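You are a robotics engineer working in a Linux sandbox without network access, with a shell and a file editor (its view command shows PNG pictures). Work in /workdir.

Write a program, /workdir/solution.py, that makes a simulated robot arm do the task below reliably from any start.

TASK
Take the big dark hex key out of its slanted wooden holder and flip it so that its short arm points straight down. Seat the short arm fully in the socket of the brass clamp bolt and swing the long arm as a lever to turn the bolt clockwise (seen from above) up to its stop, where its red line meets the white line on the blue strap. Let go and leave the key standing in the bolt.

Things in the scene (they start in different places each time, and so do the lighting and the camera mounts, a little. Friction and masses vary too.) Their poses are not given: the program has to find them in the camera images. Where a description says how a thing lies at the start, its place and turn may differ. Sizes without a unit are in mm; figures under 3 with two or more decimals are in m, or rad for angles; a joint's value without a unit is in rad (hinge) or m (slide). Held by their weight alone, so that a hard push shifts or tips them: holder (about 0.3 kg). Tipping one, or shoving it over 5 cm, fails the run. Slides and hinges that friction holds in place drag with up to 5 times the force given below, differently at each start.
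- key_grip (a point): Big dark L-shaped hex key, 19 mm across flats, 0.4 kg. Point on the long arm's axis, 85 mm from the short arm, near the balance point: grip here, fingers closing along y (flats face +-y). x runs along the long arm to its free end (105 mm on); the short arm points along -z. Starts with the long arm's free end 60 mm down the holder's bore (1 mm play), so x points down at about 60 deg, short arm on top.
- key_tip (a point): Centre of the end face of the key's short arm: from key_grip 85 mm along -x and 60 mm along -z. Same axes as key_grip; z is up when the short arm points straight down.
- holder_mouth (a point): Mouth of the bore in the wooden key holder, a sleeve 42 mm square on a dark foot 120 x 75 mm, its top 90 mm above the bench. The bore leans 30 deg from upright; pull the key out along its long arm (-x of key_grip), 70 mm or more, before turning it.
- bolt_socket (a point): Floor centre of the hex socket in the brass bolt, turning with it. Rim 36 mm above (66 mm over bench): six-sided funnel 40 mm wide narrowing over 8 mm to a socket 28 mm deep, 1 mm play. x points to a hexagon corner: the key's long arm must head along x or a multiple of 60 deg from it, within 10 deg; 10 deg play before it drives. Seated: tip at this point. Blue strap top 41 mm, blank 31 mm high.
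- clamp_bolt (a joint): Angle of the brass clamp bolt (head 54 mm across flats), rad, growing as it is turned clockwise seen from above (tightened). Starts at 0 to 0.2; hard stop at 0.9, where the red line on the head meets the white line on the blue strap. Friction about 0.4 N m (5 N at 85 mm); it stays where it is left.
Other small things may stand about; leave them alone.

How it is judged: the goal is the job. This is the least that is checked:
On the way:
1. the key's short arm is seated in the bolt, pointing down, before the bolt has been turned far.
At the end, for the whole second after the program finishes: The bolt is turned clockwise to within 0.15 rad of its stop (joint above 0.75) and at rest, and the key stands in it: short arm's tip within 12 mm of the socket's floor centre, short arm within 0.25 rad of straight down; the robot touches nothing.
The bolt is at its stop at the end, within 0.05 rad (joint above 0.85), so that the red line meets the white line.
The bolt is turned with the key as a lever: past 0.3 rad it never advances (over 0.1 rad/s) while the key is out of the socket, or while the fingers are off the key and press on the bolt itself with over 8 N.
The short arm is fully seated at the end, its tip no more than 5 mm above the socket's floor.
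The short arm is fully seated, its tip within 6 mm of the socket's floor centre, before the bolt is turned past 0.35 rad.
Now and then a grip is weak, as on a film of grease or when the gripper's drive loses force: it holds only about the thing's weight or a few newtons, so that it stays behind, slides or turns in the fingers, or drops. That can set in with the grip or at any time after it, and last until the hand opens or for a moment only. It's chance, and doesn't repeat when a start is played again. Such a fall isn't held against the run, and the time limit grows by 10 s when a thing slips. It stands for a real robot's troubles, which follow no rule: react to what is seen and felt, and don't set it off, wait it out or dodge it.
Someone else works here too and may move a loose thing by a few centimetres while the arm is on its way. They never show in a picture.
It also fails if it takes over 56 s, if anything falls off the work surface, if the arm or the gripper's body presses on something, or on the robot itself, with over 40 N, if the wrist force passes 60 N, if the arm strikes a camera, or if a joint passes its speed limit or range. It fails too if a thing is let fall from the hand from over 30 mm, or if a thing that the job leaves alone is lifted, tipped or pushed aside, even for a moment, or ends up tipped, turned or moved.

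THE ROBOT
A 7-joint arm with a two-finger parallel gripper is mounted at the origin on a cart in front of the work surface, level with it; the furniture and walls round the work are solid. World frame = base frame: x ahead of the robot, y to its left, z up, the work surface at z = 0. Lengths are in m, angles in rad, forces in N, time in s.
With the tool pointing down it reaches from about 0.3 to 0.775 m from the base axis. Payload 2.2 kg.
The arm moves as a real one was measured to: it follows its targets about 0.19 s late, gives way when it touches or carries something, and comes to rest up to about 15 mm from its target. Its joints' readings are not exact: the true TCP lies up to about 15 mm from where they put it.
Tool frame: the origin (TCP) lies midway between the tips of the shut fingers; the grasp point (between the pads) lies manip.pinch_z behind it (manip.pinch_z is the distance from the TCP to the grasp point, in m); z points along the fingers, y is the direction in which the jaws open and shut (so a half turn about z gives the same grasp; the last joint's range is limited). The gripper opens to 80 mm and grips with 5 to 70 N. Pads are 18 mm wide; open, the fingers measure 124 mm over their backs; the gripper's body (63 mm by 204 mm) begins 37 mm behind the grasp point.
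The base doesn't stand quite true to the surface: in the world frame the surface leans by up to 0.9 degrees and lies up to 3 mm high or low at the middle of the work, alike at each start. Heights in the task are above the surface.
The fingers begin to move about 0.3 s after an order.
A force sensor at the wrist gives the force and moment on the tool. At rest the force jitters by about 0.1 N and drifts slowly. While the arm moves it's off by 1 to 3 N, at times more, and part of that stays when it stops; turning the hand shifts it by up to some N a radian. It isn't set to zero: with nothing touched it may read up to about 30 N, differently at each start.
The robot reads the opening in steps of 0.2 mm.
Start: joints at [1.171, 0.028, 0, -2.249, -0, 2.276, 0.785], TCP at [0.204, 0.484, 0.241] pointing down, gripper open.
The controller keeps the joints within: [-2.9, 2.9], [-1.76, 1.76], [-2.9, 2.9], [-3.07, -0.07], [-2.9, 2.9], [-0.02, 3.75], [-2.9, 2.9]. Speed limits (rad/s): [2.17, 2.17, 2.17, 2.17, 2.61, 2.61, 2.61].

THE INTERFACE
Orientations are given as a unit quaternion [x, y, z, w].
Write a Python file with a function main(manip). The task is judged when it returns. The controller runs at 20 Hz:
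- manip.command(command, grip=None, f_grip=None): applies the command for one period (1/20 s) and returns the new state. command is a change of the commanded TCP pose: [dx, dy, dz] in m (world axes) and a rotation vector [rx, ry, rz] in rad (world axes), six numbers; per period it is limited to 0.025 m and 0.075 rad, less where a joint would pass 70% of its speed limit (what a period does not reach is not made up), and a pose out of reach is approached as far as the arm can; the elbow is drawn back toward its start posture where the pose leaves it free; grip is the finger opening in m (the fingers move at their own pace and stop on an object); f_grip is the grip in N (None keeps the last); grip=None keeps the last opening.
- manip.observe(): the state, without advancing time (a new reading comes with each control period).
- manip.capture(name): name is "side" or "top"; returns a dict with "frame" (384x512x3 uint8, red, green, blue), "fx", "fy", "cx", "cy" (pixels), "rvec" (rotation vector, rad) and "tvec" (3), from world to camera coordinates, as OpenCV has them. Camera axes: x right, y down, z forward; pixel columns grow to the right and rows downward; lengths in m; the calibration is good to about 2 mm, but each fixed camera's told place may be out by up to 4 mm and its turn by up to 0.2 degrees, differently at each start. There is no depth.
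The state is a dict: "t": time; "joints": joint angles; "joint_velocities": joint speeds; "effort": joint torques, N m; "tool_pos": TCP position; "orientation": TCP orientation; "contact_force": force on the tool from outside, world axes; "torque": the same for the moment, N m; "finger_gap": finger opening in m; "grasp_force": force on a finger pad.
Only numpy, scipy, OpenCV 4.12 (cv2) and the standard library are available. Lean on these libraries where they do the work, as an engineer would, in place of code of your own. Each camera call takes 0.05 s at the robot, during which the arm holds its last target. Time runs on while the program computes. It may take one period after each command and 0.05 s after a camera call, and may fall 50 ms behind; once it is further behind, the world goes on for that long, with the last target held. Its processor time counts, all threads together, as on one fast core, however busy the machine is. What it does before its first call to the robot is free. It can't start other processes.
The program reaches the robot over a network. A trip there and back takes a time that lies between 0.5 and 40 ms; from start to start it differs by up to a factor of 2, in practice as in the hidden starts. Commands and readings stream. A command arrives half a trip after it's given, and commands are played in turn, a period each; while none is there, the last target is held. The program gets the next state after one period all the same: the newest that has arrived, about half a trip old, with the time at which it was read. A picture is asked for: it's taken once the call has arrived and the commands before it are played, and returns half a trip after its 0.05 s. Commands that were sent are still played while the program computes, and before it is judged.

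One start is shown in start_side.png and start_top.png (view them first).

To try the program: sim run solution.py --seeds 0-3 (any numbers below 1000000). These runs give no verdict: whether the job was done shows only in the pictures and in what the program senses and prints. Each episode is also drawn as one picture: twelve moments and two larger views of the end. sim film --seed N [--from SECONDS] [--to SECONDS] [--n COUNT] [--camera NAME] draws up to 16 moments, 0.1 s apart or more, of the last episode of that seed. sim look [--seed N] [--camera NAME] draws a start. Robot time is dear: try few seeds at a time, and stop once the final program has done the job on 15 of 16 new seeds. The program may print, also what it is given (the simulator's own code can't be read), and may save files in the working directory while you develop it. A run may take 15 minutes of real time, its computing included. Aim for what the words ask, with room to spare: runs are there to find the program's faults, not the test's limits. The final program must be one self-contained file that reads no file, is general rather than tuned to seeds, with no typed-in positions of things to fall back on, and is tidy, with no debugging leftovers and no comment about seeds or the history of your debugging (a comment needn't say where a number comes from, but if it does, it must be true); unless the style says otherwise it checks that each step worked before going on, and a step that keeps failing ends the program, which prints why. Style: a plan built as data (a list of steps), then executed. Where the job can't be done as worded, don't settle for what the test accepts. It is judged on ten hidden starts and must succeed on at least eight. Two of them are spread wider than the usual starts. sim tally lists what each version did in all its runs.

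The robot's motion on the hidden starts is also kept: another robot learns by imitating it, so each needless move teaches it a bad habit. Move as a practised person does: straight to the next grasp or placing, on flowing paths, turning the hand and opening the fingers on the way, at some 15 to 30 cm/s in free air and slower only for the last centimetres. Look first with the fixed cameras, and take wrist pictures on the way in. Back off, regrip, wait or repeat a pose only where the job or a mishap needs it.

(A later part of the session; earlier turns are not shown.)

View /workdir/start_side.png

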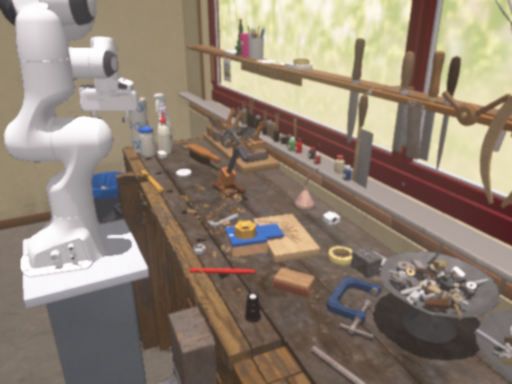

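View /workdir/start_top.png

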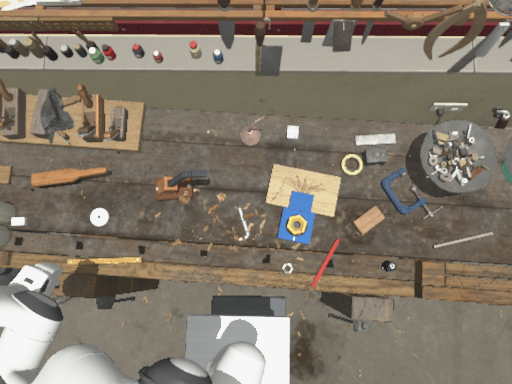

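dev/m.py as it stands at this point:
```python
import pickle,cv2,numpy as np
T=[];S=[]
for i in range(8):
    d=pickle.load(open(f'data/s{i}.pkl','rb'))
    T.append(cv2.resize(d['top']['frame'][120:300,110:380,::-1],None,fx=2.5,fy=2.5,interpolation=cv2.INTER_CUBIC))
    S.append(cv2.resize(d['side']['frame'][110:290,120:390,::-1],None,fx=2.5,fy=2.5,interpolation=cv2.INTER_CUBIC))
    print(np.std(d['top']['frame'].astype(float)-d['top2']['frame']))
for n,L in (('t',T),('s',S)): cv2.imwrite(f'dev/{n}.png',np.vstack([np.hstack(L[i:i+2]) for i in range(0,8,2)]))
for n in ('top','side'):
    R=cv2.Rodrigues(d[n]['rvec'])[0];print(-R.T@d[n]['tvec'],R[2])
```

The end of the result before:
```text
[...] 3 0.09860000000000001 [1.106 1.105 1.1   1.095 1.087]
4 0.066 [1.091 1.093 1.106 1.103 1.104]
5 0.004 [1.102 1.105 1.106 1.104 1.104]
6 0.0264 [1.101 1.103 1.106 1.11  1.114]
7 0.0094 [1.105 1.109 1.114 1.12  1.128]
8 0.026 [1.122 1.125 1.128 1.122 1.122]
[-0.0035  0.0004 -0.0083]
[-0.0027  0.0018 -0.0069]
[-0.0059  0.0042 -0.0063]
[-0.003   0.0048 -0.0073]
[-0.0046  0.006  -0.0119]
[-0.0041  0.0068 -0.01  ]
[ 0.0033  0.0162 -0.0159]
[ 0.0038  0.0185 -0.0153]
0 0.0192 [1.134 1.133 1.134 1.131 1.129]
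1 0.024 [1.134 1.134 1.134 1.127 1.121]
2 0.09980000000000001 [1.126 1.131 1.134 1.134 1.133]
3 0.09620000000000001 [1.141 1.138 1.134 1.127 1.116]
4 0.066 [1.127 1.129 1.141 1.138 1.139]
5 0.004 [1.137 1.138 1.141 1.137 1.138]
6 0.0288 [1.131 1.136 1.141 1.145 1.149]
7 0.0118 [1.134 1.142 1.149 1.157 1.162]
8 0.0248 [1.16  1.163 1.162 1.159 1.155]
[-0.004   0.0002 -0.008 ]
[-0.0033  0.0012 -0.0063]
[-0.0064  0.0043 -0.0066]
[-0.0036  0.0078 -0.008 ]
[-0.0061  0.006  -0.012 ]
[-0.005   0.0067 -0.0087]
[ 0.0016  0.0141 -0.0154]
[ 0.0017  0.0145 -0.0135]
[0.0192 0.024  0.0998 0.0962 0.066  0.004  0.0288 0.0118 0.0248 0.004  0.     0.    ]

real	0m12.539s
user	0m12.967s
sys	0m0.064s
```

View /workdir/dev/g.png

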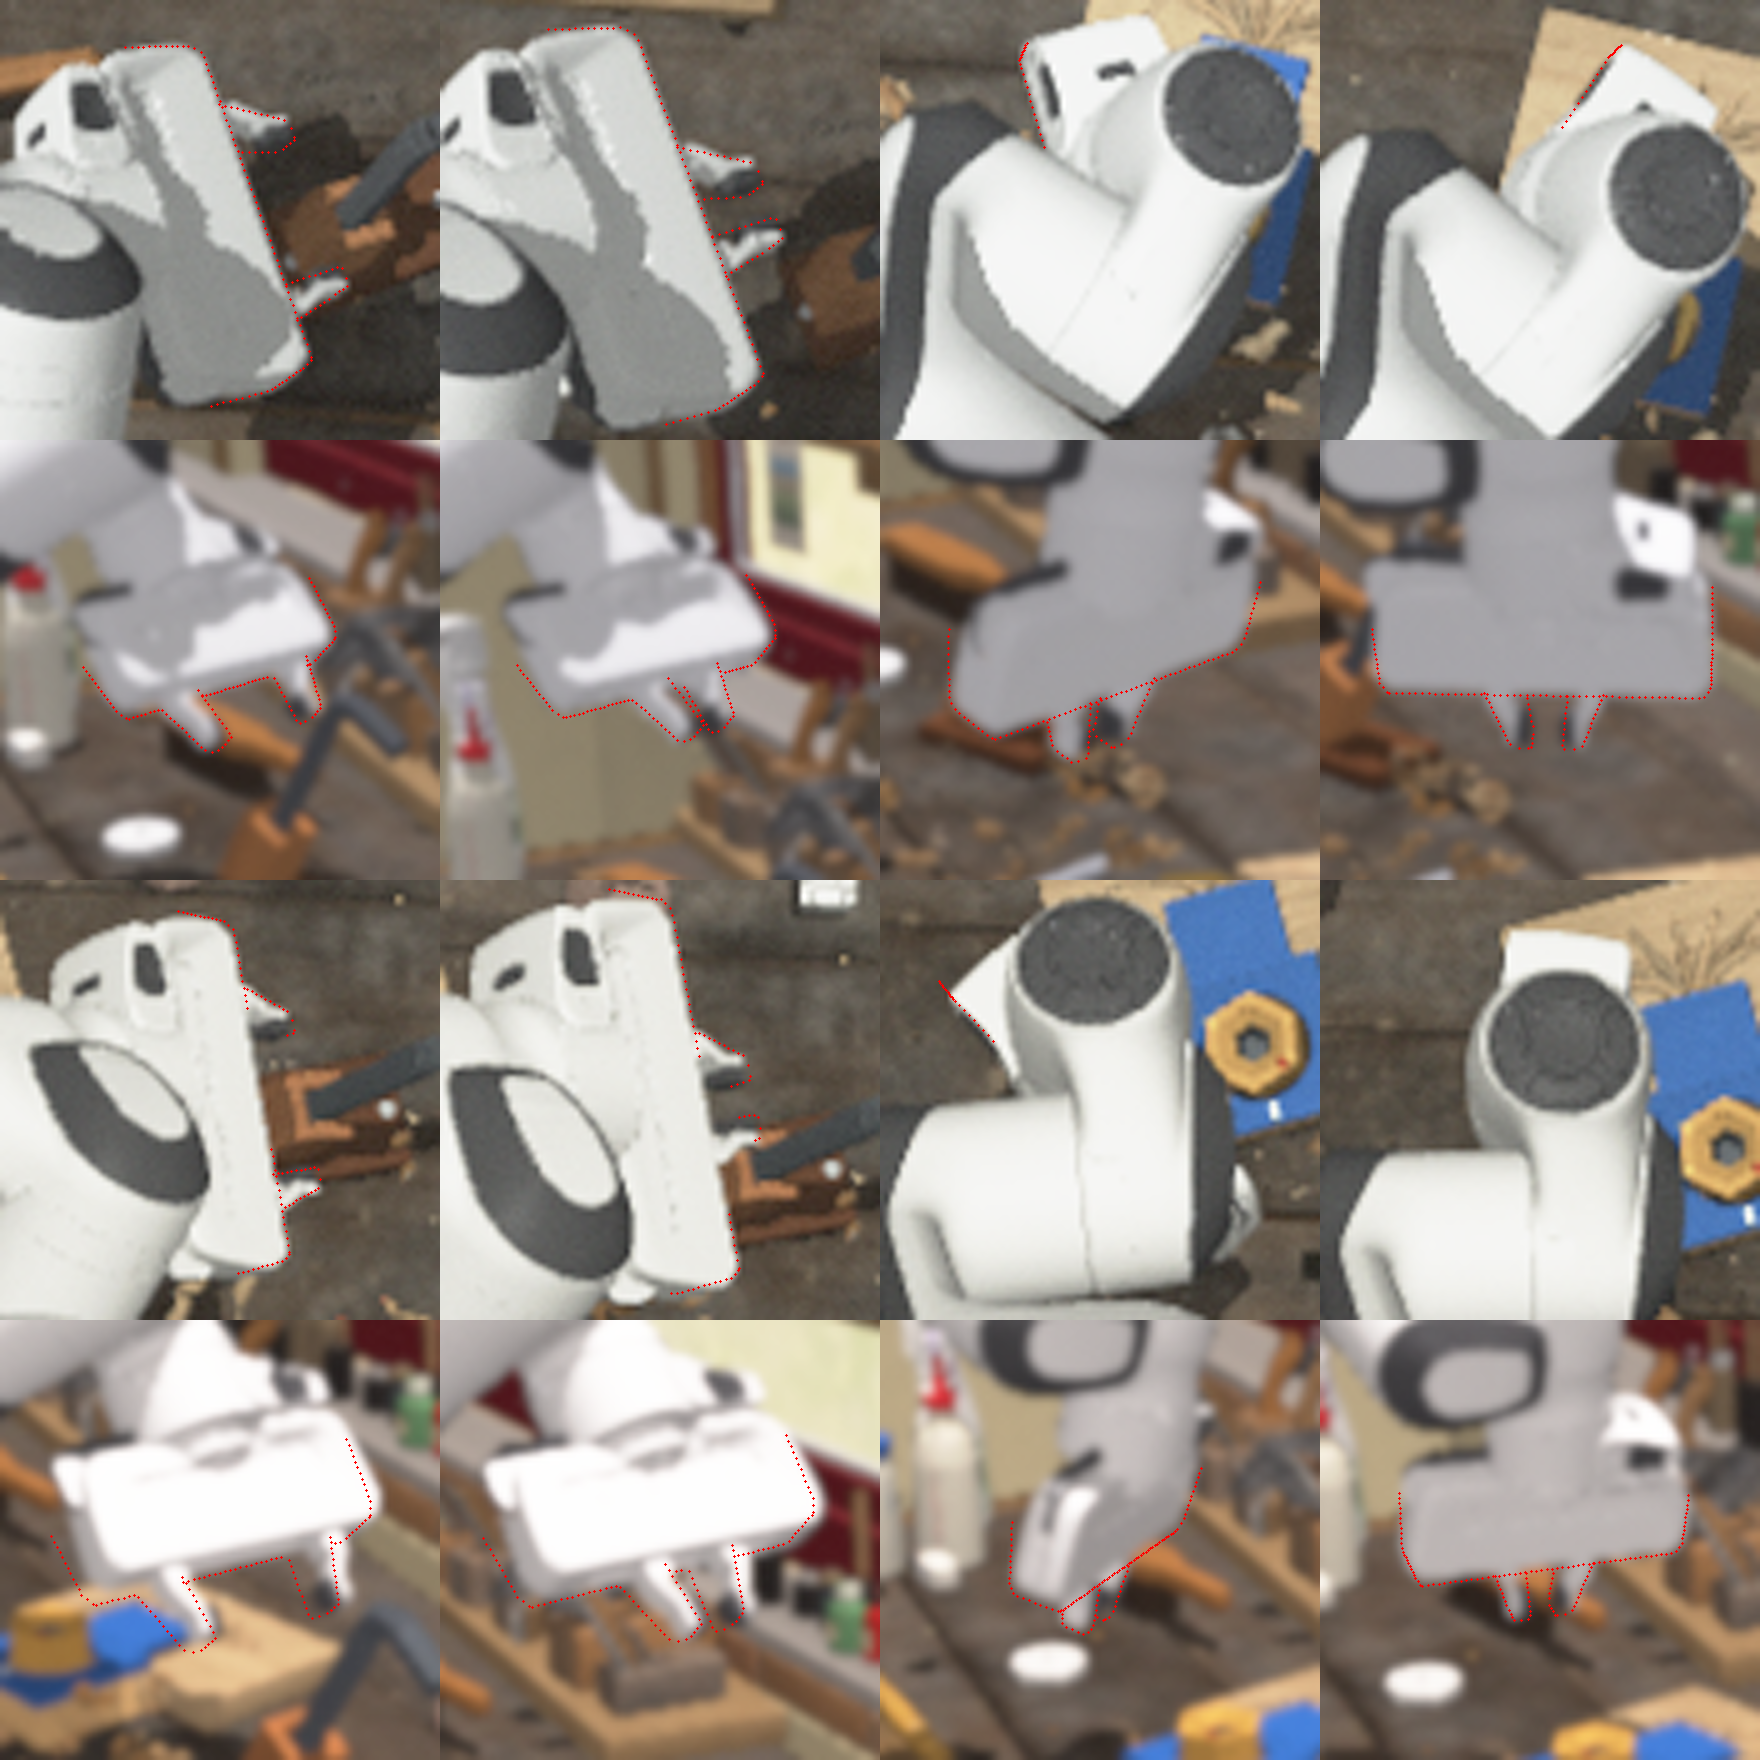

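```bash
cd /workdir; mkdir -p src; cat > src/a_geometry.py <<'E'
"""Take the hex key from its holder, seat it in the clamp bolt and turn the bolt to its stop.

Wire models of the holder, key, clamp and hand are fitted to the edges in the two
fixed cameras. The hand is thus placed by what the cameras see of it, not by its
joint readings; the wrist force guides the seating and tells the bolt's stop.
The job itself is the list PLAN at the end of the file.
"""
import time
from collections import Counter, deque, namedtuple

import cv2
import numpy as np
from scipy.interpolate import CubicHermiteSpline
from scipy.optimize import differential_evolution
from scipy.spatial import ConvexHull
from scipy.spatial.transform import Rotation

cv2.setNumThreads(1)

# ---------------------------------------------------------------- poses

UP = np.array([0.0, 0.0, 1.0])


def pose(p=(0, 0, 0), r=(0, 0, 0)):
    """4x4 pose from a position and a rotation vector; a stack of them from stacks."""
    p, r = np.broadcast_arrays(np.asarray(p, float), np.asarray(r, float))
    T = np.zeros(p.shape[:-1] + (4, 4))
    T[..., :3, :3] = Rotation.from_rotvec(r.copy()).as_matrix()
    T[..., :3, 3] = p
    T[..., 3, 3] = 1
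    return T


def place(T, points):
    """Points of a body at pose T, or at each of a stack of poses."""
    return points @ np.swapaxes(T[..., :3, :3], -1, -2) + T[..., None, :3, 3]


def moved(T, step):
    """Pose T shifted by step[:3] and turned about its origin by step[3:], in world axes."""
    step = np.asarray(step, float)
    out = pose(r=step[..., 3:]) @ T
    out[..., :3, 3] = T[:3, 3] + step[..., :3]
    return out


def between(A, B):
    """The step that moves pose A to pose B."""
    turn = Rotation.from_matrix(B[:3, :3] @ A[:3, :3].T).as_rotvec()
    return np.r_[B[:3, 3] - A[:3, 3], turn]


def shift(p):
    """The step that only shifts by p."""
    return np.r_[p, 0, 0, 0]


def upright(x, y, yaw):
    """Pose of a thing standing on the bench."""
    return pose(np.stack([x, y, 0 * x], -1), np.multiply.outer(yaw, UP))


def heading(T):
    return np.arctan2(T[1, 0], T[0, 0])


def wrap(angle, period=2 * np.pi):
    return (angle + period / 2) % period - period / 2


# Modified Denavit-Hartenberg table of the arm: a, d, alpha in quarter turns.
LINKS = [(0, 0.333, 0), (0, 0, -1), (0, 0.316, 1), (0.0825, 0, 1),
         (-0.0825, 0.384, -1), (0, 0, 1), (0.088, 0, 1)]


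def link_poses(joints):
    T, out = np.eye(4), []
    for (a, d, sa), q in zip(LINKS, joints):
        ca, c, s = 1 - abs(sa), np.cos(q), np.sin(q)
        T = T @ np.array([[c, -s, 0, a], [s * ca, c * ca, -sa, -d * sa],
                          [s * sa, c * sa, ca, d * ca], [0, 0, 0, 1]])
        out.append(T)
    return np.array(out)


def jacobian(joints, tcp):
    links = link_poses(joints)
    axes = links[:, :3, 2]
    return np.hstack([np.cross(axes, tcp - links[:, :3, 3]), axes]).T


# ---------------------------------------------------------------- shapes

RUN = 4             # edge points whose image gradients are averaged
EDGE_STEP = 0.003   # spacing of edge points


class Solid:
    """A convex body with runs of points along its edges."""

    def __init__(self, corners, creases=False, step=EDGE_STEP):
        self.corners, self.creases = corners, creases
        hull = ConvexHull(corners)
        self.faces = hull.equations
        self.planes = np.unique(self.faces.round(6), axis=0)
        runs, self.along, self.sides = [], [], []
        for f, neighbours in enumerate(hull.neighbors):
            for g in neighbours:
                if f < g and self.faces[f, :3] @ self.faces[g, :3] < 0.999:
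                    a, b = corners[np.intersect1d(hull.simplices[f], hull.simplices[g])]
                    length = np.linalg.norm(b - a)
                    count = max(1, round(length / step / RUN))
                    at = (np.arange(count * RUN) + 0.5) / (count * RUN)
                    runs += list((a + np.outer(at, b - a)).reshape(count, RUN, 3))
                    self.along += [(b - a) / length] * count
                    self.sides += [(f, g)] * count
        self.runs, self.along, self.sides = map(np.array, (runs, self.along, self.sides))

    def edges_facing(self, eye):
        """The runs on the silhouette, and on the creases if those show."""
        facing = (self.faces[:, :3] @ eye + self.faces[:, 3] > 0)[self.sides].sum(1)
        keep = facing >= 1 if self.creases else facing == 1
        return self.runs[keep], self.along[keep]

    def hides(self, eye, points):
        """Which points lie on, in or behind this body as seen from eye."""
        normals = self.planes[:, :3].T
        height = points @ normals + self.planes[:, 3] - 2e-4
        rate = (eye - points) @ normals + 1e-12
        cross = -height / rate
        return np.where(rate < 0, cross, 0).max(-1) < np.where(rate > 0, cross, 1).min(-1)


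def box(xs, ys, zs):
    return np.array([(x, y, z) for x in xs for y in ys for z in zs], float)


def prism(radius, sides, zs):
    angles = np.arange(sides) * 2 * np.pi / sides
    return np.array([(radius * np.cos(a), radius * np.sin(a), z) for z in zs for a in angles])


KEY_FLATS = 0.019
KEY_TIP = np.array([-0.085, 0, -0.060])     # in the key_grip frame
KEY_END = np.array([0.105, 0, 0])
KEY_BEND = 0.018                            # radius of the key's axis in the bend


def key_sections():
    """Hexagonal cross sections of the key from its free end to its tip."""
    hexagon = prism(KEY_FLATS / np.sqrt(3), 6, [0])
    centre = np.array([KEY_TIP[0] + KEY_BEND, 0, -KEY_BEND])
    stations = [(0, centre[0] - KEY_END[0]), (0, 0), (np.pi / 4, 0), (np.pi / 2, 0),
                (np.pi / 2, centre[2] - KEY_TIP[2])]
    return [centre + np.outer(KEY_BEND + hexagon[:, 0], [-np.sin(a), 0, np.cos(a)])
            + np.outer(hexagon[:, 1], [0, 1, 0]) - run * np.array([np.cos(a), 0, np.sin(a)])
            for a, run in stations]


SECTIONS = key_sections()
KEY = [Solid(np.vstack(pair)) for pair in zip(SECTIONS, SECTIONS[1:])]
KEY_AXIS = np.vstack([np.linspace(KEY_END * 0.95, (-0.075, 0, 0), 22),
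                      np.linspace((KEY_TIP[0], 0, -0.010), KEY_TIP + 0.005 * UP, 8)])

# Holder frame: on the bench under the middle of the foot, x the way the bore leans.
BORE_DEPTH = 0.060
MOUTH = pose((0.005, 0, 0.076), (0, np.radians(30), 0))
KEY_DROOP = 0.025                           # the key leans a little further, in its play
KEY_IN_HOLDER = (MOUTH @ pose(r=(0, KEY_DROOP, 0)) @ pose((0, 0, KEY_END[0] - BORE_DEPTH))
                 @ pose(r=(0, np.pi / 2, 0)) @ pose(r=(np.pi, 0, 0)))
HOLDER = [Solid(box((-0.060, 0.060), (-0.0375, 0.0375), (0, 0.013)), True, 0.004),
          Solid(place(MOUTH, box((-0.021, 0.021), (-0.021, 0.021), (-0.075, 0))), True)]

# Clamp frame: on the bench under the bolt, x along the strap towards its tongue.
# At bolt angle 0 a corner of the hexagon points along x.
SOCKET_FLOOR, BOLT_RIM, STRAP_TOP = 0.030, 0.066, 0.041
BOLT_STOP = 0.9
STRAP = [Solid(box((-0.050, 0.050), (-0.050, 0.050), (0.031, STRAP_TOP)), True, 0.004),
         Solid(box((0.050, 0.105), (-0.035, 0.035), (0.031, STRAP_TOP)), True, 0.004)]
BOLT = [Solid(prism(0.054 / np.sqrt(3), 6, (STRAP_TOP + 0.002, BOLT_RIM)), True, 0.002)]

# The hand in the tool frame; the wrist ends in a dark round cap on the tool's axis.
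PALM = Solid(np.vstack([box((-0.017, 0.017), (-0.094, 0.096), [-0.0462]),
                        box((-0.019, 0.019), (-0.098, 0.100), [-0.054]),
                        box((-0.024, 0.024), (-0.098, 0.100), [-0.098])]))
CAP = Solid(prism(0.034, 16, (-0.3005, -0.3)), True)
# Generous hulls of the last links, by link index: nothing behind them is looked for.
LINK_HULLS = [(4, Solid(prism(0.075, 8, (-0.39, 0.05)), step=1)),
              (5, Solid(prism(0.060, 8, (-0.06, 0.10)), step=1)),
              (6, Solid(prism(0.052, 8, (-0.075, 0.135)), step=1))]
FINGERS = [Solid(np.vstack([box((-0.0105, 0.0105), (s * 0.008, s * 0.026), [-0.050]),
                            box((-0.009, 0.009), (0, s * 0.011), [0])]), step=0.002)
           for s in (1, -1)]
E
cat > src/b_vision.py <<'E'


# ---------------------------------------------------------------- pictures

# Brightness and two colour differences; colour counts more, since shadows keep it.
OPPONENT = np.array([[1 / 3, 1 / 3, 1 / 3], [1.5, 0, -1.5], [-0.75, 1.5, -0.75]], np.float32)


def ramp(x, low, high):
    return np.clip((x - low) / (high - low), 0, 1)


class View:
    """One picture with its camera, and the arm's reading at the time it was taken."""

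    def __init__(self, shot, state, tool, nudge=(0, 0)):
        self.R = cv2.Rodrigues(np.asarray(shot["rvec"], float))[0]
        self.t = np.asarray(shot["tvec"], float)
        self.focal = np.array([shot["fx"], shot["fy"]])
        self.centre = np.array([shot["cx"], shot["cy"]]) + nudge
        self.eye = -self.R.T @ self.t
        self.state, self.tool = state, tool
        self.rgb = cv2.GaussianBlur(shot["frame"].astype(np.float32), (0, 0), 0.6) + 8
        colour = cv2.transform(self.rgb, OPPONENT)
        self.light = cv2.blur(colour[..., 0], (9, 9)) + 20
        self.slopes = [cv2.Sobel(colour, -1, dx, 1 - dx, ksize=1, scale=0.5) for dx in (1, 0)]

    def project(self, points):
        local = points @ self.R.T + self.t
        return local[..., :2] / local[..., 2:] * self.focal + self.centre

    def at_height(self, pixels, z):
        rays = np.c_[(pixels - self.centre) / self.focal, np.ones(len(pixels))] @ self.R
        return self.eye + rays * (z - self.eye[2]) / rays[:, 2:]

    @staticmethod
    def sample(image, pixels, method=cv2.INTER_LINEAR):
        grid = pixels.astype(np.float32).reshape(len(pixels), -1, 2)
        values = cv2.remap(image, grid, None, method, borderMode=cv2.BORDER_REPLICATE)
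        return values.reshape(pixels.shape[:-1] + image.shape[2:])

    def steel(self, points):
        """How much the picture at these points looks like the key: dark and bluish grey."""
        rgb = self.sample(self.rgb, self.project(points))
        blue = np.log(rgb[..., 2] / rgb[..., 0])
        return (ramp(blue, -0.06, 0.04) * ramp(blue, 0.45, 0.3)
                * ramp(rgb[..., 1], 165, 135))

    def hidden(self, points, parts):
        """Which world points the parts, pairs of solid and pose, hide."""
        out = np.zeros(points.shape[:-1], bool)
        for solid, T in parts:
            back = np.linalg.inv(T)
            out |= solid.hides(place(back, self.eye)[0], place(back, points))
        return out


def parts_at(solids, T):
    return [(solid, T) for solid in solids]


def hand_parts(view, hand):
    half_gap = view.state["finger_gap"] / 2
    return [(PALM, hand)] + [(finger, hand @ pose((0, side * half_gap, 0)))
                             for finger, side in zip(FINGERS, (1, -1))]


def link_parts(view, hand):
    links = hand @ np.linalg.inv(view.tool) @ link_poses(view.state["joints"])
    return [(hull, links[index]) for index, hull in LINK_HULLS]


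class Outline:
    """The edges that a body near pose T shows in one view, ready to be scored."""

    def __init__(self, view, parts, T, screens=()):
        self.view = view
        back = np.linalg.inv(T)
        runs, along = [], []
        for part in parts:
            solid, at = part
            points, tangents = solid.edges_facing(place(np.linalg.inv(at), view.eye)[0])
            others = [other for other in (*parts, *screens) if other is not part]
            shown = view.hidden(place(at, points), others).sum(1) <= 1
            runs.append(place(back @ at, points[shown]))
            along.append(tangents[shown] @ (back @ at)[:3, :3].T)
        runs, along = np.vstack(runs), np.vstack(along)
        self.count = len(runs)
        self.points = np.concatenate([runs, runs[:, :1] + 0.01 * along[:, None]], 1).reshape(-1, 3)

    def score(self, poses, nudge=0.0):
        """For each pose, how strongly the picture changes across the outline."""
        if not self.count:
            return np.zeros(len(poses))
        view = self.view
        pixels = (view.project(place(poses, self.points)) + nudge).reshape(len(poses), -1, RUN + 1, 2)
        along = pixels[:, :, RUN] - pixels[:, :, 0]
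        along /= np.linalg.norm(along, axis=-1, keepdims=True) + 1e-9
        across, down = (np.einsum("prnc->prc", view.sample(slope, pixels[:, :, :RUN], cv2.INTER_CUBIC))
                        for slope in view.slopes)
        contrast = np.linalg.norm(across * along[..., 1:] - down * along[..., :1], axis=-1) / RUN
        return np.log1p(contrast / view.sample(view.light, pixels[:, :, 1]) / 0.06).sum(1)


class Fitter:
    """Fits the models to pictures; calls idle() often so that the arm keeps moving."""

    def __init__(self, idle):
        self.idle = idle

    def best(self, score, guess, reach, size=60, rounds=14):
        """The parameters within guess +- reach that score highest, and their score."""
        def cost(x):
            self.idle()
            return -score(x.T)
        guess, reach = np.asarray(guess, float), np.asarray(reach, float)
        result = differential_evolution(
            cost, np.c_[guess - reach, guess + reach], x0=guess, popsize=size // len(guess),
            maxiter=rounds, tol=0, mutation=(0.4, 0.8), recombination=0.9, polish=False,
            vectorized=True, updating="deferred", rng=0)
        return result.x, -result.fun

    def nudge(self, view, parts, screens=()):
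        """The pixel shift that brings a view into line with parts placed by the other view."""
        outline = Outline(view, parts, np.eye(4), screens)
        still = np.eye(4)[None]
        return self.best(lambda x: outline.score(still.repeat(len(x), 0), x[:, None]),
                         (0, 0), (5, 5), size=50, rounds=8)[0]

    def clamp(self, top):
        """Pose of the clamp and angle of its bolt, or None."""
        blue = (top.rgb[..., 2] > 1.5 * top.rgb[..., 0]) & (top.rgb[..., 2] > 80)
        blue = cv2.morphologyEx(blue.astype(np.uint8), cv2.MORPH_OPEN, np.ones((3, 3)))
        count, labels, stats, _ = cv2.connectedComponentsWithStats(blue)
        if count < 2 or stats[1:, cv2.CC_STAT_AREA].max() < 400:
            return None
        pixels = np.argwhere(labels == 1 + stats[1:, cv2.CC_STAT_AREA].argmax())[:, ::-1]
        spots = top.at_height(pixels, STRAP_TOP)[:, :2]
        middle = spots.mean(0)
        axis = np.linalg.eigh(np.cov(spots.T))[1][:, 1]
        along, across = (spots - middle) @ axis, (spots - middle) @ (-axis[1], axis[0])
        if along @ across ** 2 > 0:     # the tongue is the narrow end
            axis = -axis
        guess = np.r_[middle - 0.028 * axis, np.arctan2(axis[1], axis[0]), 0.1]
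        T = upright(*guess[:3])
        head = T @ pose(r=-guess[3] * UP)
        strap = Outline(top, parts_at(STRAP, T), T, parts_at(BOLT, head))
        bolt = Outline(top, parts_at(BOLT, head), head)
        x, score = self.best(
            lambda x: strap.score(upright(*x.T[:3]))
            + bolt.score(upright(x[:, 0], x[:, 1], x[:, 2] - x[:, 3])),
            guess, (0.008, 0.008, 0.1, 0.13), rounds=16)
        return (upright(*x[:3]), x[3]) if score > 0.8 * (strap.count + bolt.count) else None

    def holder_guess(self, top, near=None):
        """Rough x, y, yaw of the holder: a reddish foot with the key leaning out over it."""
        red = np.log(top.rgb[..., 0] / top.rgb[..., 1])
        wood = ramp(red, 0.18, 0.32) * ramp(red, 0.8, 0.6)
        filled = cv2.blur(wood, (15, 15))[::2, ::2] > (0.45 if near is None else 0.2)
        spots = top.at_height(2 * np.argwhere(filled)[:, ::-1], 0.013)[:, :2]
        if near is None:
            spots = spots[np.abs(np.linalg.norm(spots, axis=1) - 0.54) < 0.26]
            yaws = np.arange(-np.pi, np.pi, 0.17)
        else:
            spots = spots[np.linalg.norm(spots - near[:2, 3], axis=1) < 0.08]
            yaws = heading(near) + np.arange(-4, 5) * 0.1
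        if not len(spots):
            return None
        foot = box(np.linspace(-0.052, 0.052, 5), (-0.028, 0.028), [0.013])
        around = np.vstack([box((-0.04, 0, 0.04), (-0.05, 0.05), [0.0]), box([-0.072], (-0.02, 0.02), [0.0])])
        key = place(KEY_IN_HOLDER, KEY_AXIS[10::2])
        found = []
        for yaw in yaws:
            self.idle()
            turn, origins = pose(r=yaw * UP), np.c_[spots, 0 * spots[:, 0]][:, None]
            inside, outside = (top.sample(wood, top.project(origins + place(turn, p))).mean(1)
                               for p in (foot, around))
            score = inside - outside + top.steel(origins + place(turn, key)).mean(1)
            found.append((score.max(), *spots[score.argmax()], yaw))
        return np.array(max(found)[1:])

    def holder(self, top, guess, reach, screens=()):
        """Pose of the holder with the key in it, or None."""
        T = upright(*guess)
        outline = Outline(top, holder_parts(T), T, screens)
        x, score = self.best(lambda x: outline.score(upright(*x.T)), guess, reach)
        T = upright(*x)
        steel = top.steel(place(T @ KEY_IN_HOLDER, KEY_AXIS[None, 14:])).mean()
        return T if score > 0.7 * outline.count and steel > 0.6 else None


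def holder_parts(T):
    return parts_at(HOLDER, T) + parts_at(KEY, T @ KEY_IN_HOLDER)


def clamp_parts(T, angle):
    return parts_at(STRAP, T) + parts_at(BOLT, T @ pose(r=-angle * UP))
E
cat > dev/dr.py <<'E'
import cv2,numpy as np
def draw(view,items,cen,r=40,z=5):
    x,y=np.round(view.project(np.asarray(cen))).astype(int);x=np.clip(x,r,512-r);y=np.clip(y,r,384-r)
    im=cv2.resize(np.clip(view.rgb[y-r:y+r,x-r:x+r,::-1]-8,0,255).astype('u1'),None,fx=z,fy=z,interpolation=cv2.INTER_CUBIC)
    for W,col in items:
        W=W.reshape(-1,5,3)[:,:4].reshape(-1,3)
        for u in view.project(W): cv2.circle(im,tuple(np.round((u-[x-r,y-r]+.5)*z-.5).astype(int)),1,col,-1)
    return im
E
cat > dev/t1.py <<'E'
import pickle,sys;sys.path.insert(0,'dev');from dr import draw
exec(open('src/a_geometry.py').read()+open('src/b_vision.py').read())
np.set_printoptions(precision=4,suppress=True,linewidth=200)
F=Fitter(lambda:None);ims=[]
for i in range(8):
    d=pickle.load(open(f'data/s{i}.pkl','rb'));t=[time.process_time()]
    top,side=[View(d[n],d['state'],None) for n in('top','side')];t.append(time.process_time())
    C,a=F.clamp(top);t.append(time.process_time())
    g=F.holder_guess(top);t.append(time.process_time())
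    H=F.holder(top,g,(.01,.01,.15));t.append(time.process_time())
    n1=F.nudge(side,holder_parts(H));n2=F.nudge(side,clamp_parts(C,a),holder_parts(H));t.append(time.process_time())
    print(i,C[:2,3],round(heading(C),3),round(a,3),g,H[:2,3],round(heading(H),3),n1.round(1),n2.round(1),np.diff(t).round(3),side.steel(place(H@KEY_IN_HOLDER,KEY_AXIS[None,14:])).mean())
    pc=clamp_parts(C,a);r=[draw(top,[(Outline(top,pc,np.eye(4)).points,(0,0,255))],C[:3,3]+[.02,0,.04],r=30,z=7)]
    side.centre+=n2;r.append(draw(side,[(Outline(side,pc,np.eye(4)).points,(0,0,255))],C[:3,3]+[.02,0,.04],r=30,z=7));ims.append(np.vstack(r))
cv2.imwrite('dev/g.png',np.vstack([np.hstack(ims[:4]),np.hstack(ims[4:])]))
E
OMP_NUM_THREADS=1 OPENBLAS_NUM_THREADS=1 python3 dev/t1.py
```

View /workdir/dev/g.png

```text
0 [ 0.4509 -0.146 ] -0.245 0.065 [ 0.498   0.2613 -1.1016] [0.5001 0.2625] -1.175 [-1.5  0. ] [-1.2  1.5] [0.007 0.037 0.009 0.034 0.035] 0.74094296
1 [0.4731 0.1526] 0.264 0.132 [ 0.53   -0.1047 -1.4416] [ 0.533  -0.1083] -1.423 [2.4 0.7] [2.1 1.2] [0.006 0.039 0.009 0.035 0.033] 0.49745175
2 [0.5496 0.177 ] -0.007 0.007 [ 0.5123 -0.1422 -1.4416] [ 0.512  -0.1424] -1.465 [-1.7 -1.2] [-1.3 -0.5] [0.005 0.039 0.008 0.035 0.034] 0.9965965
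3 [0.4789 0.0684] -0.198 0.069 [ 0.4969 -0.2048 -1.4416] [ 0.4957 -0.2056] -1.466 [-0.3  0.1] [0.4 0.9] [0.005 0.037 0.009 0.035 0.034] 0.9991015
4 [ 0.4647 -0.187 ] -0.303 -0.029 [ 0.5657  0.1999 -1.6116] [0.5698 0.2009] -1.6 [ 0.5 -0.2] [1.7 1.2] [0.005 0.038 0.01  0.034 0.034] 0.4853228
5 [0.4812 0.1181] -0.042 0.08 [ 0.4099 -0.2008 -1.9516] [ 0.4065 -0.204 ] -1.884 [-0.3 -0.9] [-0.7 -0.6] [0.006 0.038 0.012 0.035 0.034] 0.9138304
6 [ 0.4366 -0.235 ] -0.218 0.172 [ 0.5351  0.2489 -1.4416] [0.5392 0.2489] -1.441 [ 0.3 -1.3] [-0.1 -0.3] [0.014 0.038 0.008 0.033 0.034] 0.9126083
7 [0.5627 0.172 ] -0.031 0.03 [ 0.4174 -0.1699 -1.6116] [ 0.4204 -0.1731] -1.686 [-1.8 -0.2] [-1.3  0.3] [0.015 0.039 0.011 0.035 0.034] 1.0
```

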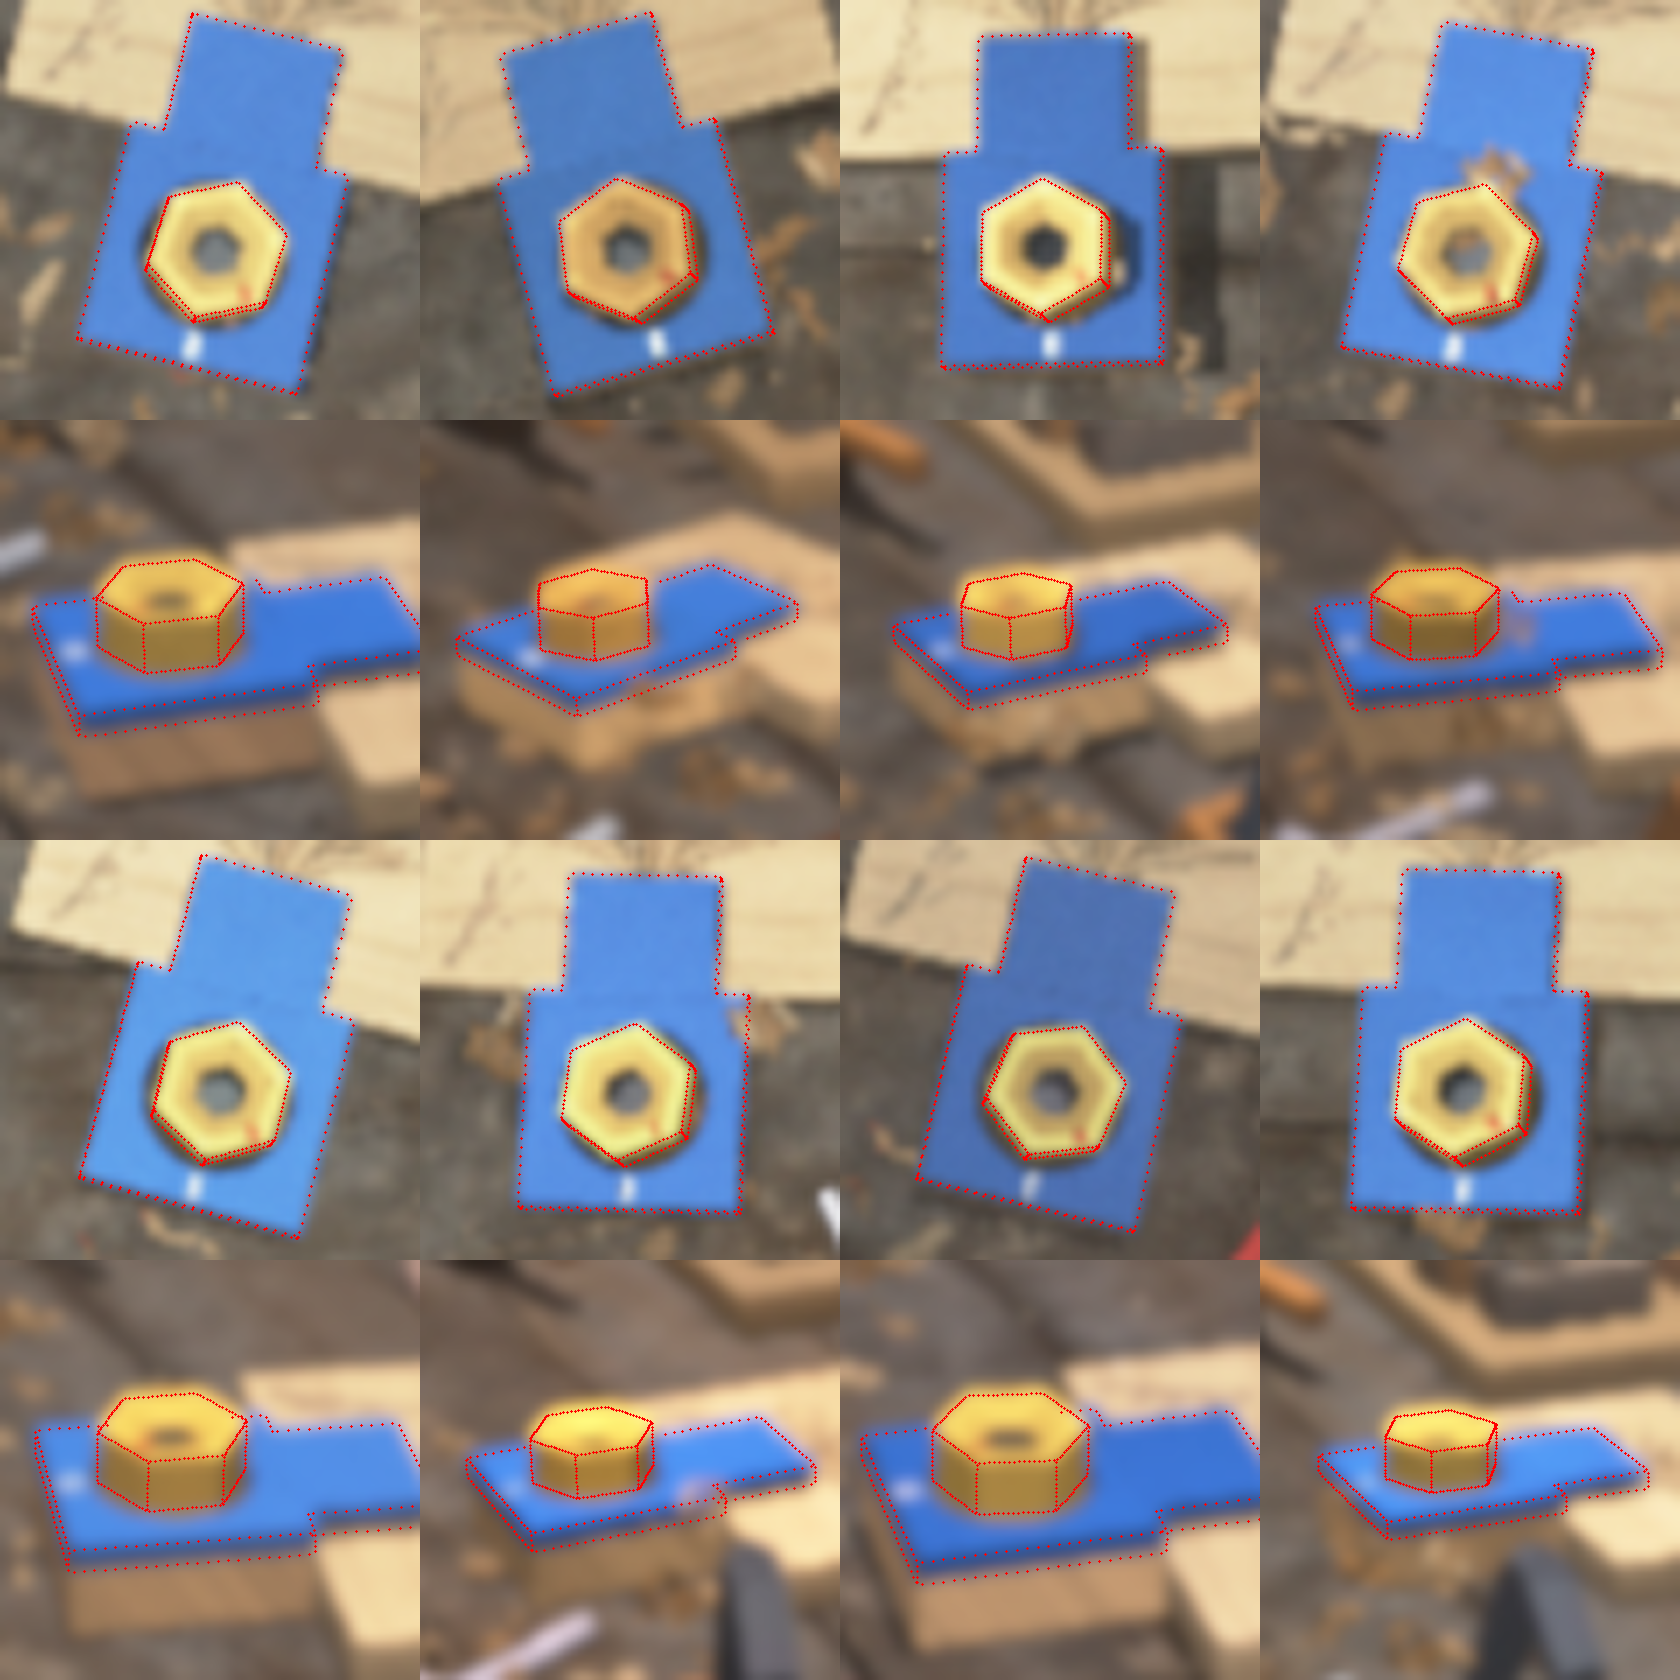

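```bash
cd /workdir; cat > dev/t2.py <<'E'
import pickle,sys;sys.path.insert(0,'dev');from dr import draw
exec(open('src/a_geometry.py').read()+open('src/b_vision.py').read())
np.set_printoptions(precision=3,suppress=True,linewidth=200)
F=Fitter(lambda:None);ims=[]
def lin(v,g):
    L=255*((v.rgb-8).clip(0)/255)**g
    colour = cv2.transform(L, OPPONENT);v.light = (cv2.blur(colour[..., 0], (9, 9)) + 20/g**2)*g
    v.slopes = [cv2.Sobel(colour, -1, dx, 1 - dx, ksize=1, scale=0.5) for dx in (1, 0)]
for i in range(8):
    d=pickle.load(open(f'data/s{i}.pkl','rb'))
    top,side=[View(d[n],d['state'],None) for n in('top','side')]
    C,a=F.clamp(top);H=F.holder(top,F.holder_guess(top),(.01,.01,.15))
    th=np.linspace(0,2*np.pi,120,endpoint=False)
    def ring(rs): 
        P=np.stack([np.outer(rs,np.cos(th)),np.outer(rs,np.sin(th)),.066+0*np.outer(rs,th)],-1);return top.sample(top.rgb,top.project(place(C,P)),cv2.INTER_CUBIC).mean(0)
    c=ring(np.linspace(.027,.031,5));a6=-np.angle((c[:,0]*np.exp(6j*th)).sum())/6
    c=ring(np.linspace(.020,.026,5));r=np.log(c[:,0]/c[:,1]);r=np.clip(r-np.median(r),0,1)**3*(abs(th-np.pi-.8)<.4);ar=np.pi+.9-(r*th).sum()/r.sum()
    print(i,'fit %.3f harm %.3f red %.3f'%(a,a6,ar),end=' ')
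    for v in (top,side):
        k=v.sample(v.rgb,v.project(place(H@KEY_IN_HOLDER,KEY_AXIS[None,12:])))[0];b=np.log(k[:,2]/k[:,0])
        bb=v.sample(v.rgb,v.project(box(np.linspace(.38,.65,20),np.linspace(-.3,.3,30),[0])[None]))[0];bb=np.log(bb[:,2]/bb[:,0])
        print('key',np.percentile(b,[20,50,80]),np.median(k[:,1]).round(),'bench',np.percentile(bb,[50,80]),end=' ')
    print()
    for g in (1,2.2):
        lin(side,g);lin(top,g);C,a=F.clamp(top);print('      ',g,round(a,3),F.nudge(side,holder_parts(H)).round(1),F.nudge(side,clamp_parts(C,a),holder_parts(H)).round(1),F.nudge(side,parts_at(STRAP,C),holder_parts(H)+clamp_parts(C,a)[2:]).round(1),F.nudge(side,clamp_parts(C,a)[2:],holder_parts(H)).round(1),F.nudge(side,holder_parts(H)[2:],holder_parts(H)[:2]).round(1))
E
OMP_NUM_THREADS=1 OPENBLAS_NUM_THREADS=1 python3 dev/t2.py
```

```text
0 fit 0.065 harm 0.119 red 0.108 key [0.051 0.054 0.062] 105.0 bench [-0.192 -0.133] key [-0.017  0.029  0.06 ] 83.0 bench [-0.25  -0.164] 
       1 0.065 [-1.5  0. ] [-1.2  1.5] [-1.3  1.2] [-1.1  1.7] [-1.1 -0.1]
       2.2 0.08 [-1.5  0.1] [-1.4  1.5] [-1.4  1.1] [-1.4  1.8] [-1.2  0.2]
1 fit 0.132 harm 0.197 red 0.206 key [0.054 0.057 0.063] 98.0 bench [-0.228 -0.167] key [-0.215 -0.105  0.051] 94.0 bench [-0.308 -0.216] 
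       1 0.135 [2.4 0.7] [2.3 1.2] [2.  1.2] [2.3 1.3] [2.8 0.8]
       2.2 0.154 [2.4 0.7] [2.1 1.2] [2.  1.1] [2.1 1.4] [2.7 0.9]
2 fit 0.007 harm 0.019 red 0.018 key [0.075 0.081 0.084] 106.0 bench [-0.2   -0.147] key [0.058 0.096 0.124] 79.0 bench [-0.244 -0.166] 
       1 0.003 [-1.7 -1.2] [-1.3 -0.5] [-1.3 -0.6] [-1.2 -0.4] [-1.6 -0.9]
       2.2 0.027 [-1.8 -1.2] [-1.4 -0.6] [-1.4 -0.7] [-1.5 -0.4] [-1.6 -0.9]
3 fit 0.069 harm 0.157 red 0.178 key [0.066 0.073 0.075] 99.0 bench [-0.183 -0.134] key [0.05  0.064 0.08 ] 79.0 bench [-0.263 -0.177] 
       1 0.059 [-0.3  0.1] [0.4 0.9] [0.4 0.8] [0.4 1.1] [-0.3  0.6]
       2.2 0.065 [-0.3  0.2] [0.3 1. ] [0.4 0.7] [0.2 1.3] [-0.4  0.7]
4 fit -0.029 harm 0.028 red 0.034 key [0.05  0.056 0.063] 110.0 bench [-0.199 -0.146] key [-0.058 -0.035  0.035] 87.0 bench [-0.287 -0.205] 
       1 -0.03 [ 0.5 -0.2] [1.6 1.2] [1.5 0.9] [1.8 1.4] [ 0.7 -0.4]
       2.2 -0.018 [ 0.5 -0.2] [1.4 1.1] [1.4 0.8] [1.3 1.4] [0.5 0.1]
5 fit 0.080 harm 0.181 red 0.213 key [0.032 0.038 0.04 ] 93.0 bench [-0.225 -0.167] key [0.03  0.032 0.034] 110.0 bench [-0.32 -0.22] 
       1 0.082 [-0.3 -0.9] [-0.7 -0.6] [-0.7 -0.7] [-0.7 -0.4] [-0.2 -0.1]
       2.2 0.103 [-0.2 -0.9] [-0.8 -0.6] [-0.7 -0.8] [-1.  -0.2] [-0.3  0. ]
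6 fit 0.172 harm 0.208 red 0.202 key [0.038 0.045 0.049] 84.0 bench [-0.18  -0.133] key [0.045 0.078 0.101] 71.0 bench [-0.24 -0.15] 
       1 0.164 [ 0.3 -1.3] [-0.1 -0.3] [-0.2 -0.6] [-0. -0.] [ 0.6 -1.3]
       2.2 0.186 [ 0.4 -1.4] [-0.3 -0.4] [-0.3 -0.8] [-0.4 -0. ] [ 0.4 -0.9]
7 fit 0.030 harm 0.109 red 0.120 key [0.061 0.07  0.076] 90.0 bench [-0.189 -0.139] key [0.064 0.086 0.096] 105.0 bench [-0.241 -0.158] 
       1 0.031 [-1.8 -0.2] [-1.3  0.3] [-1.4  0.2] [-1.3  0.3] [-1.7  0.3]
       2.2 0.056 [-1.9 -0.1] [-1.4  0.3] [-1.5  0.2] [-1.5  0.5] [-1.8  0.5]
```

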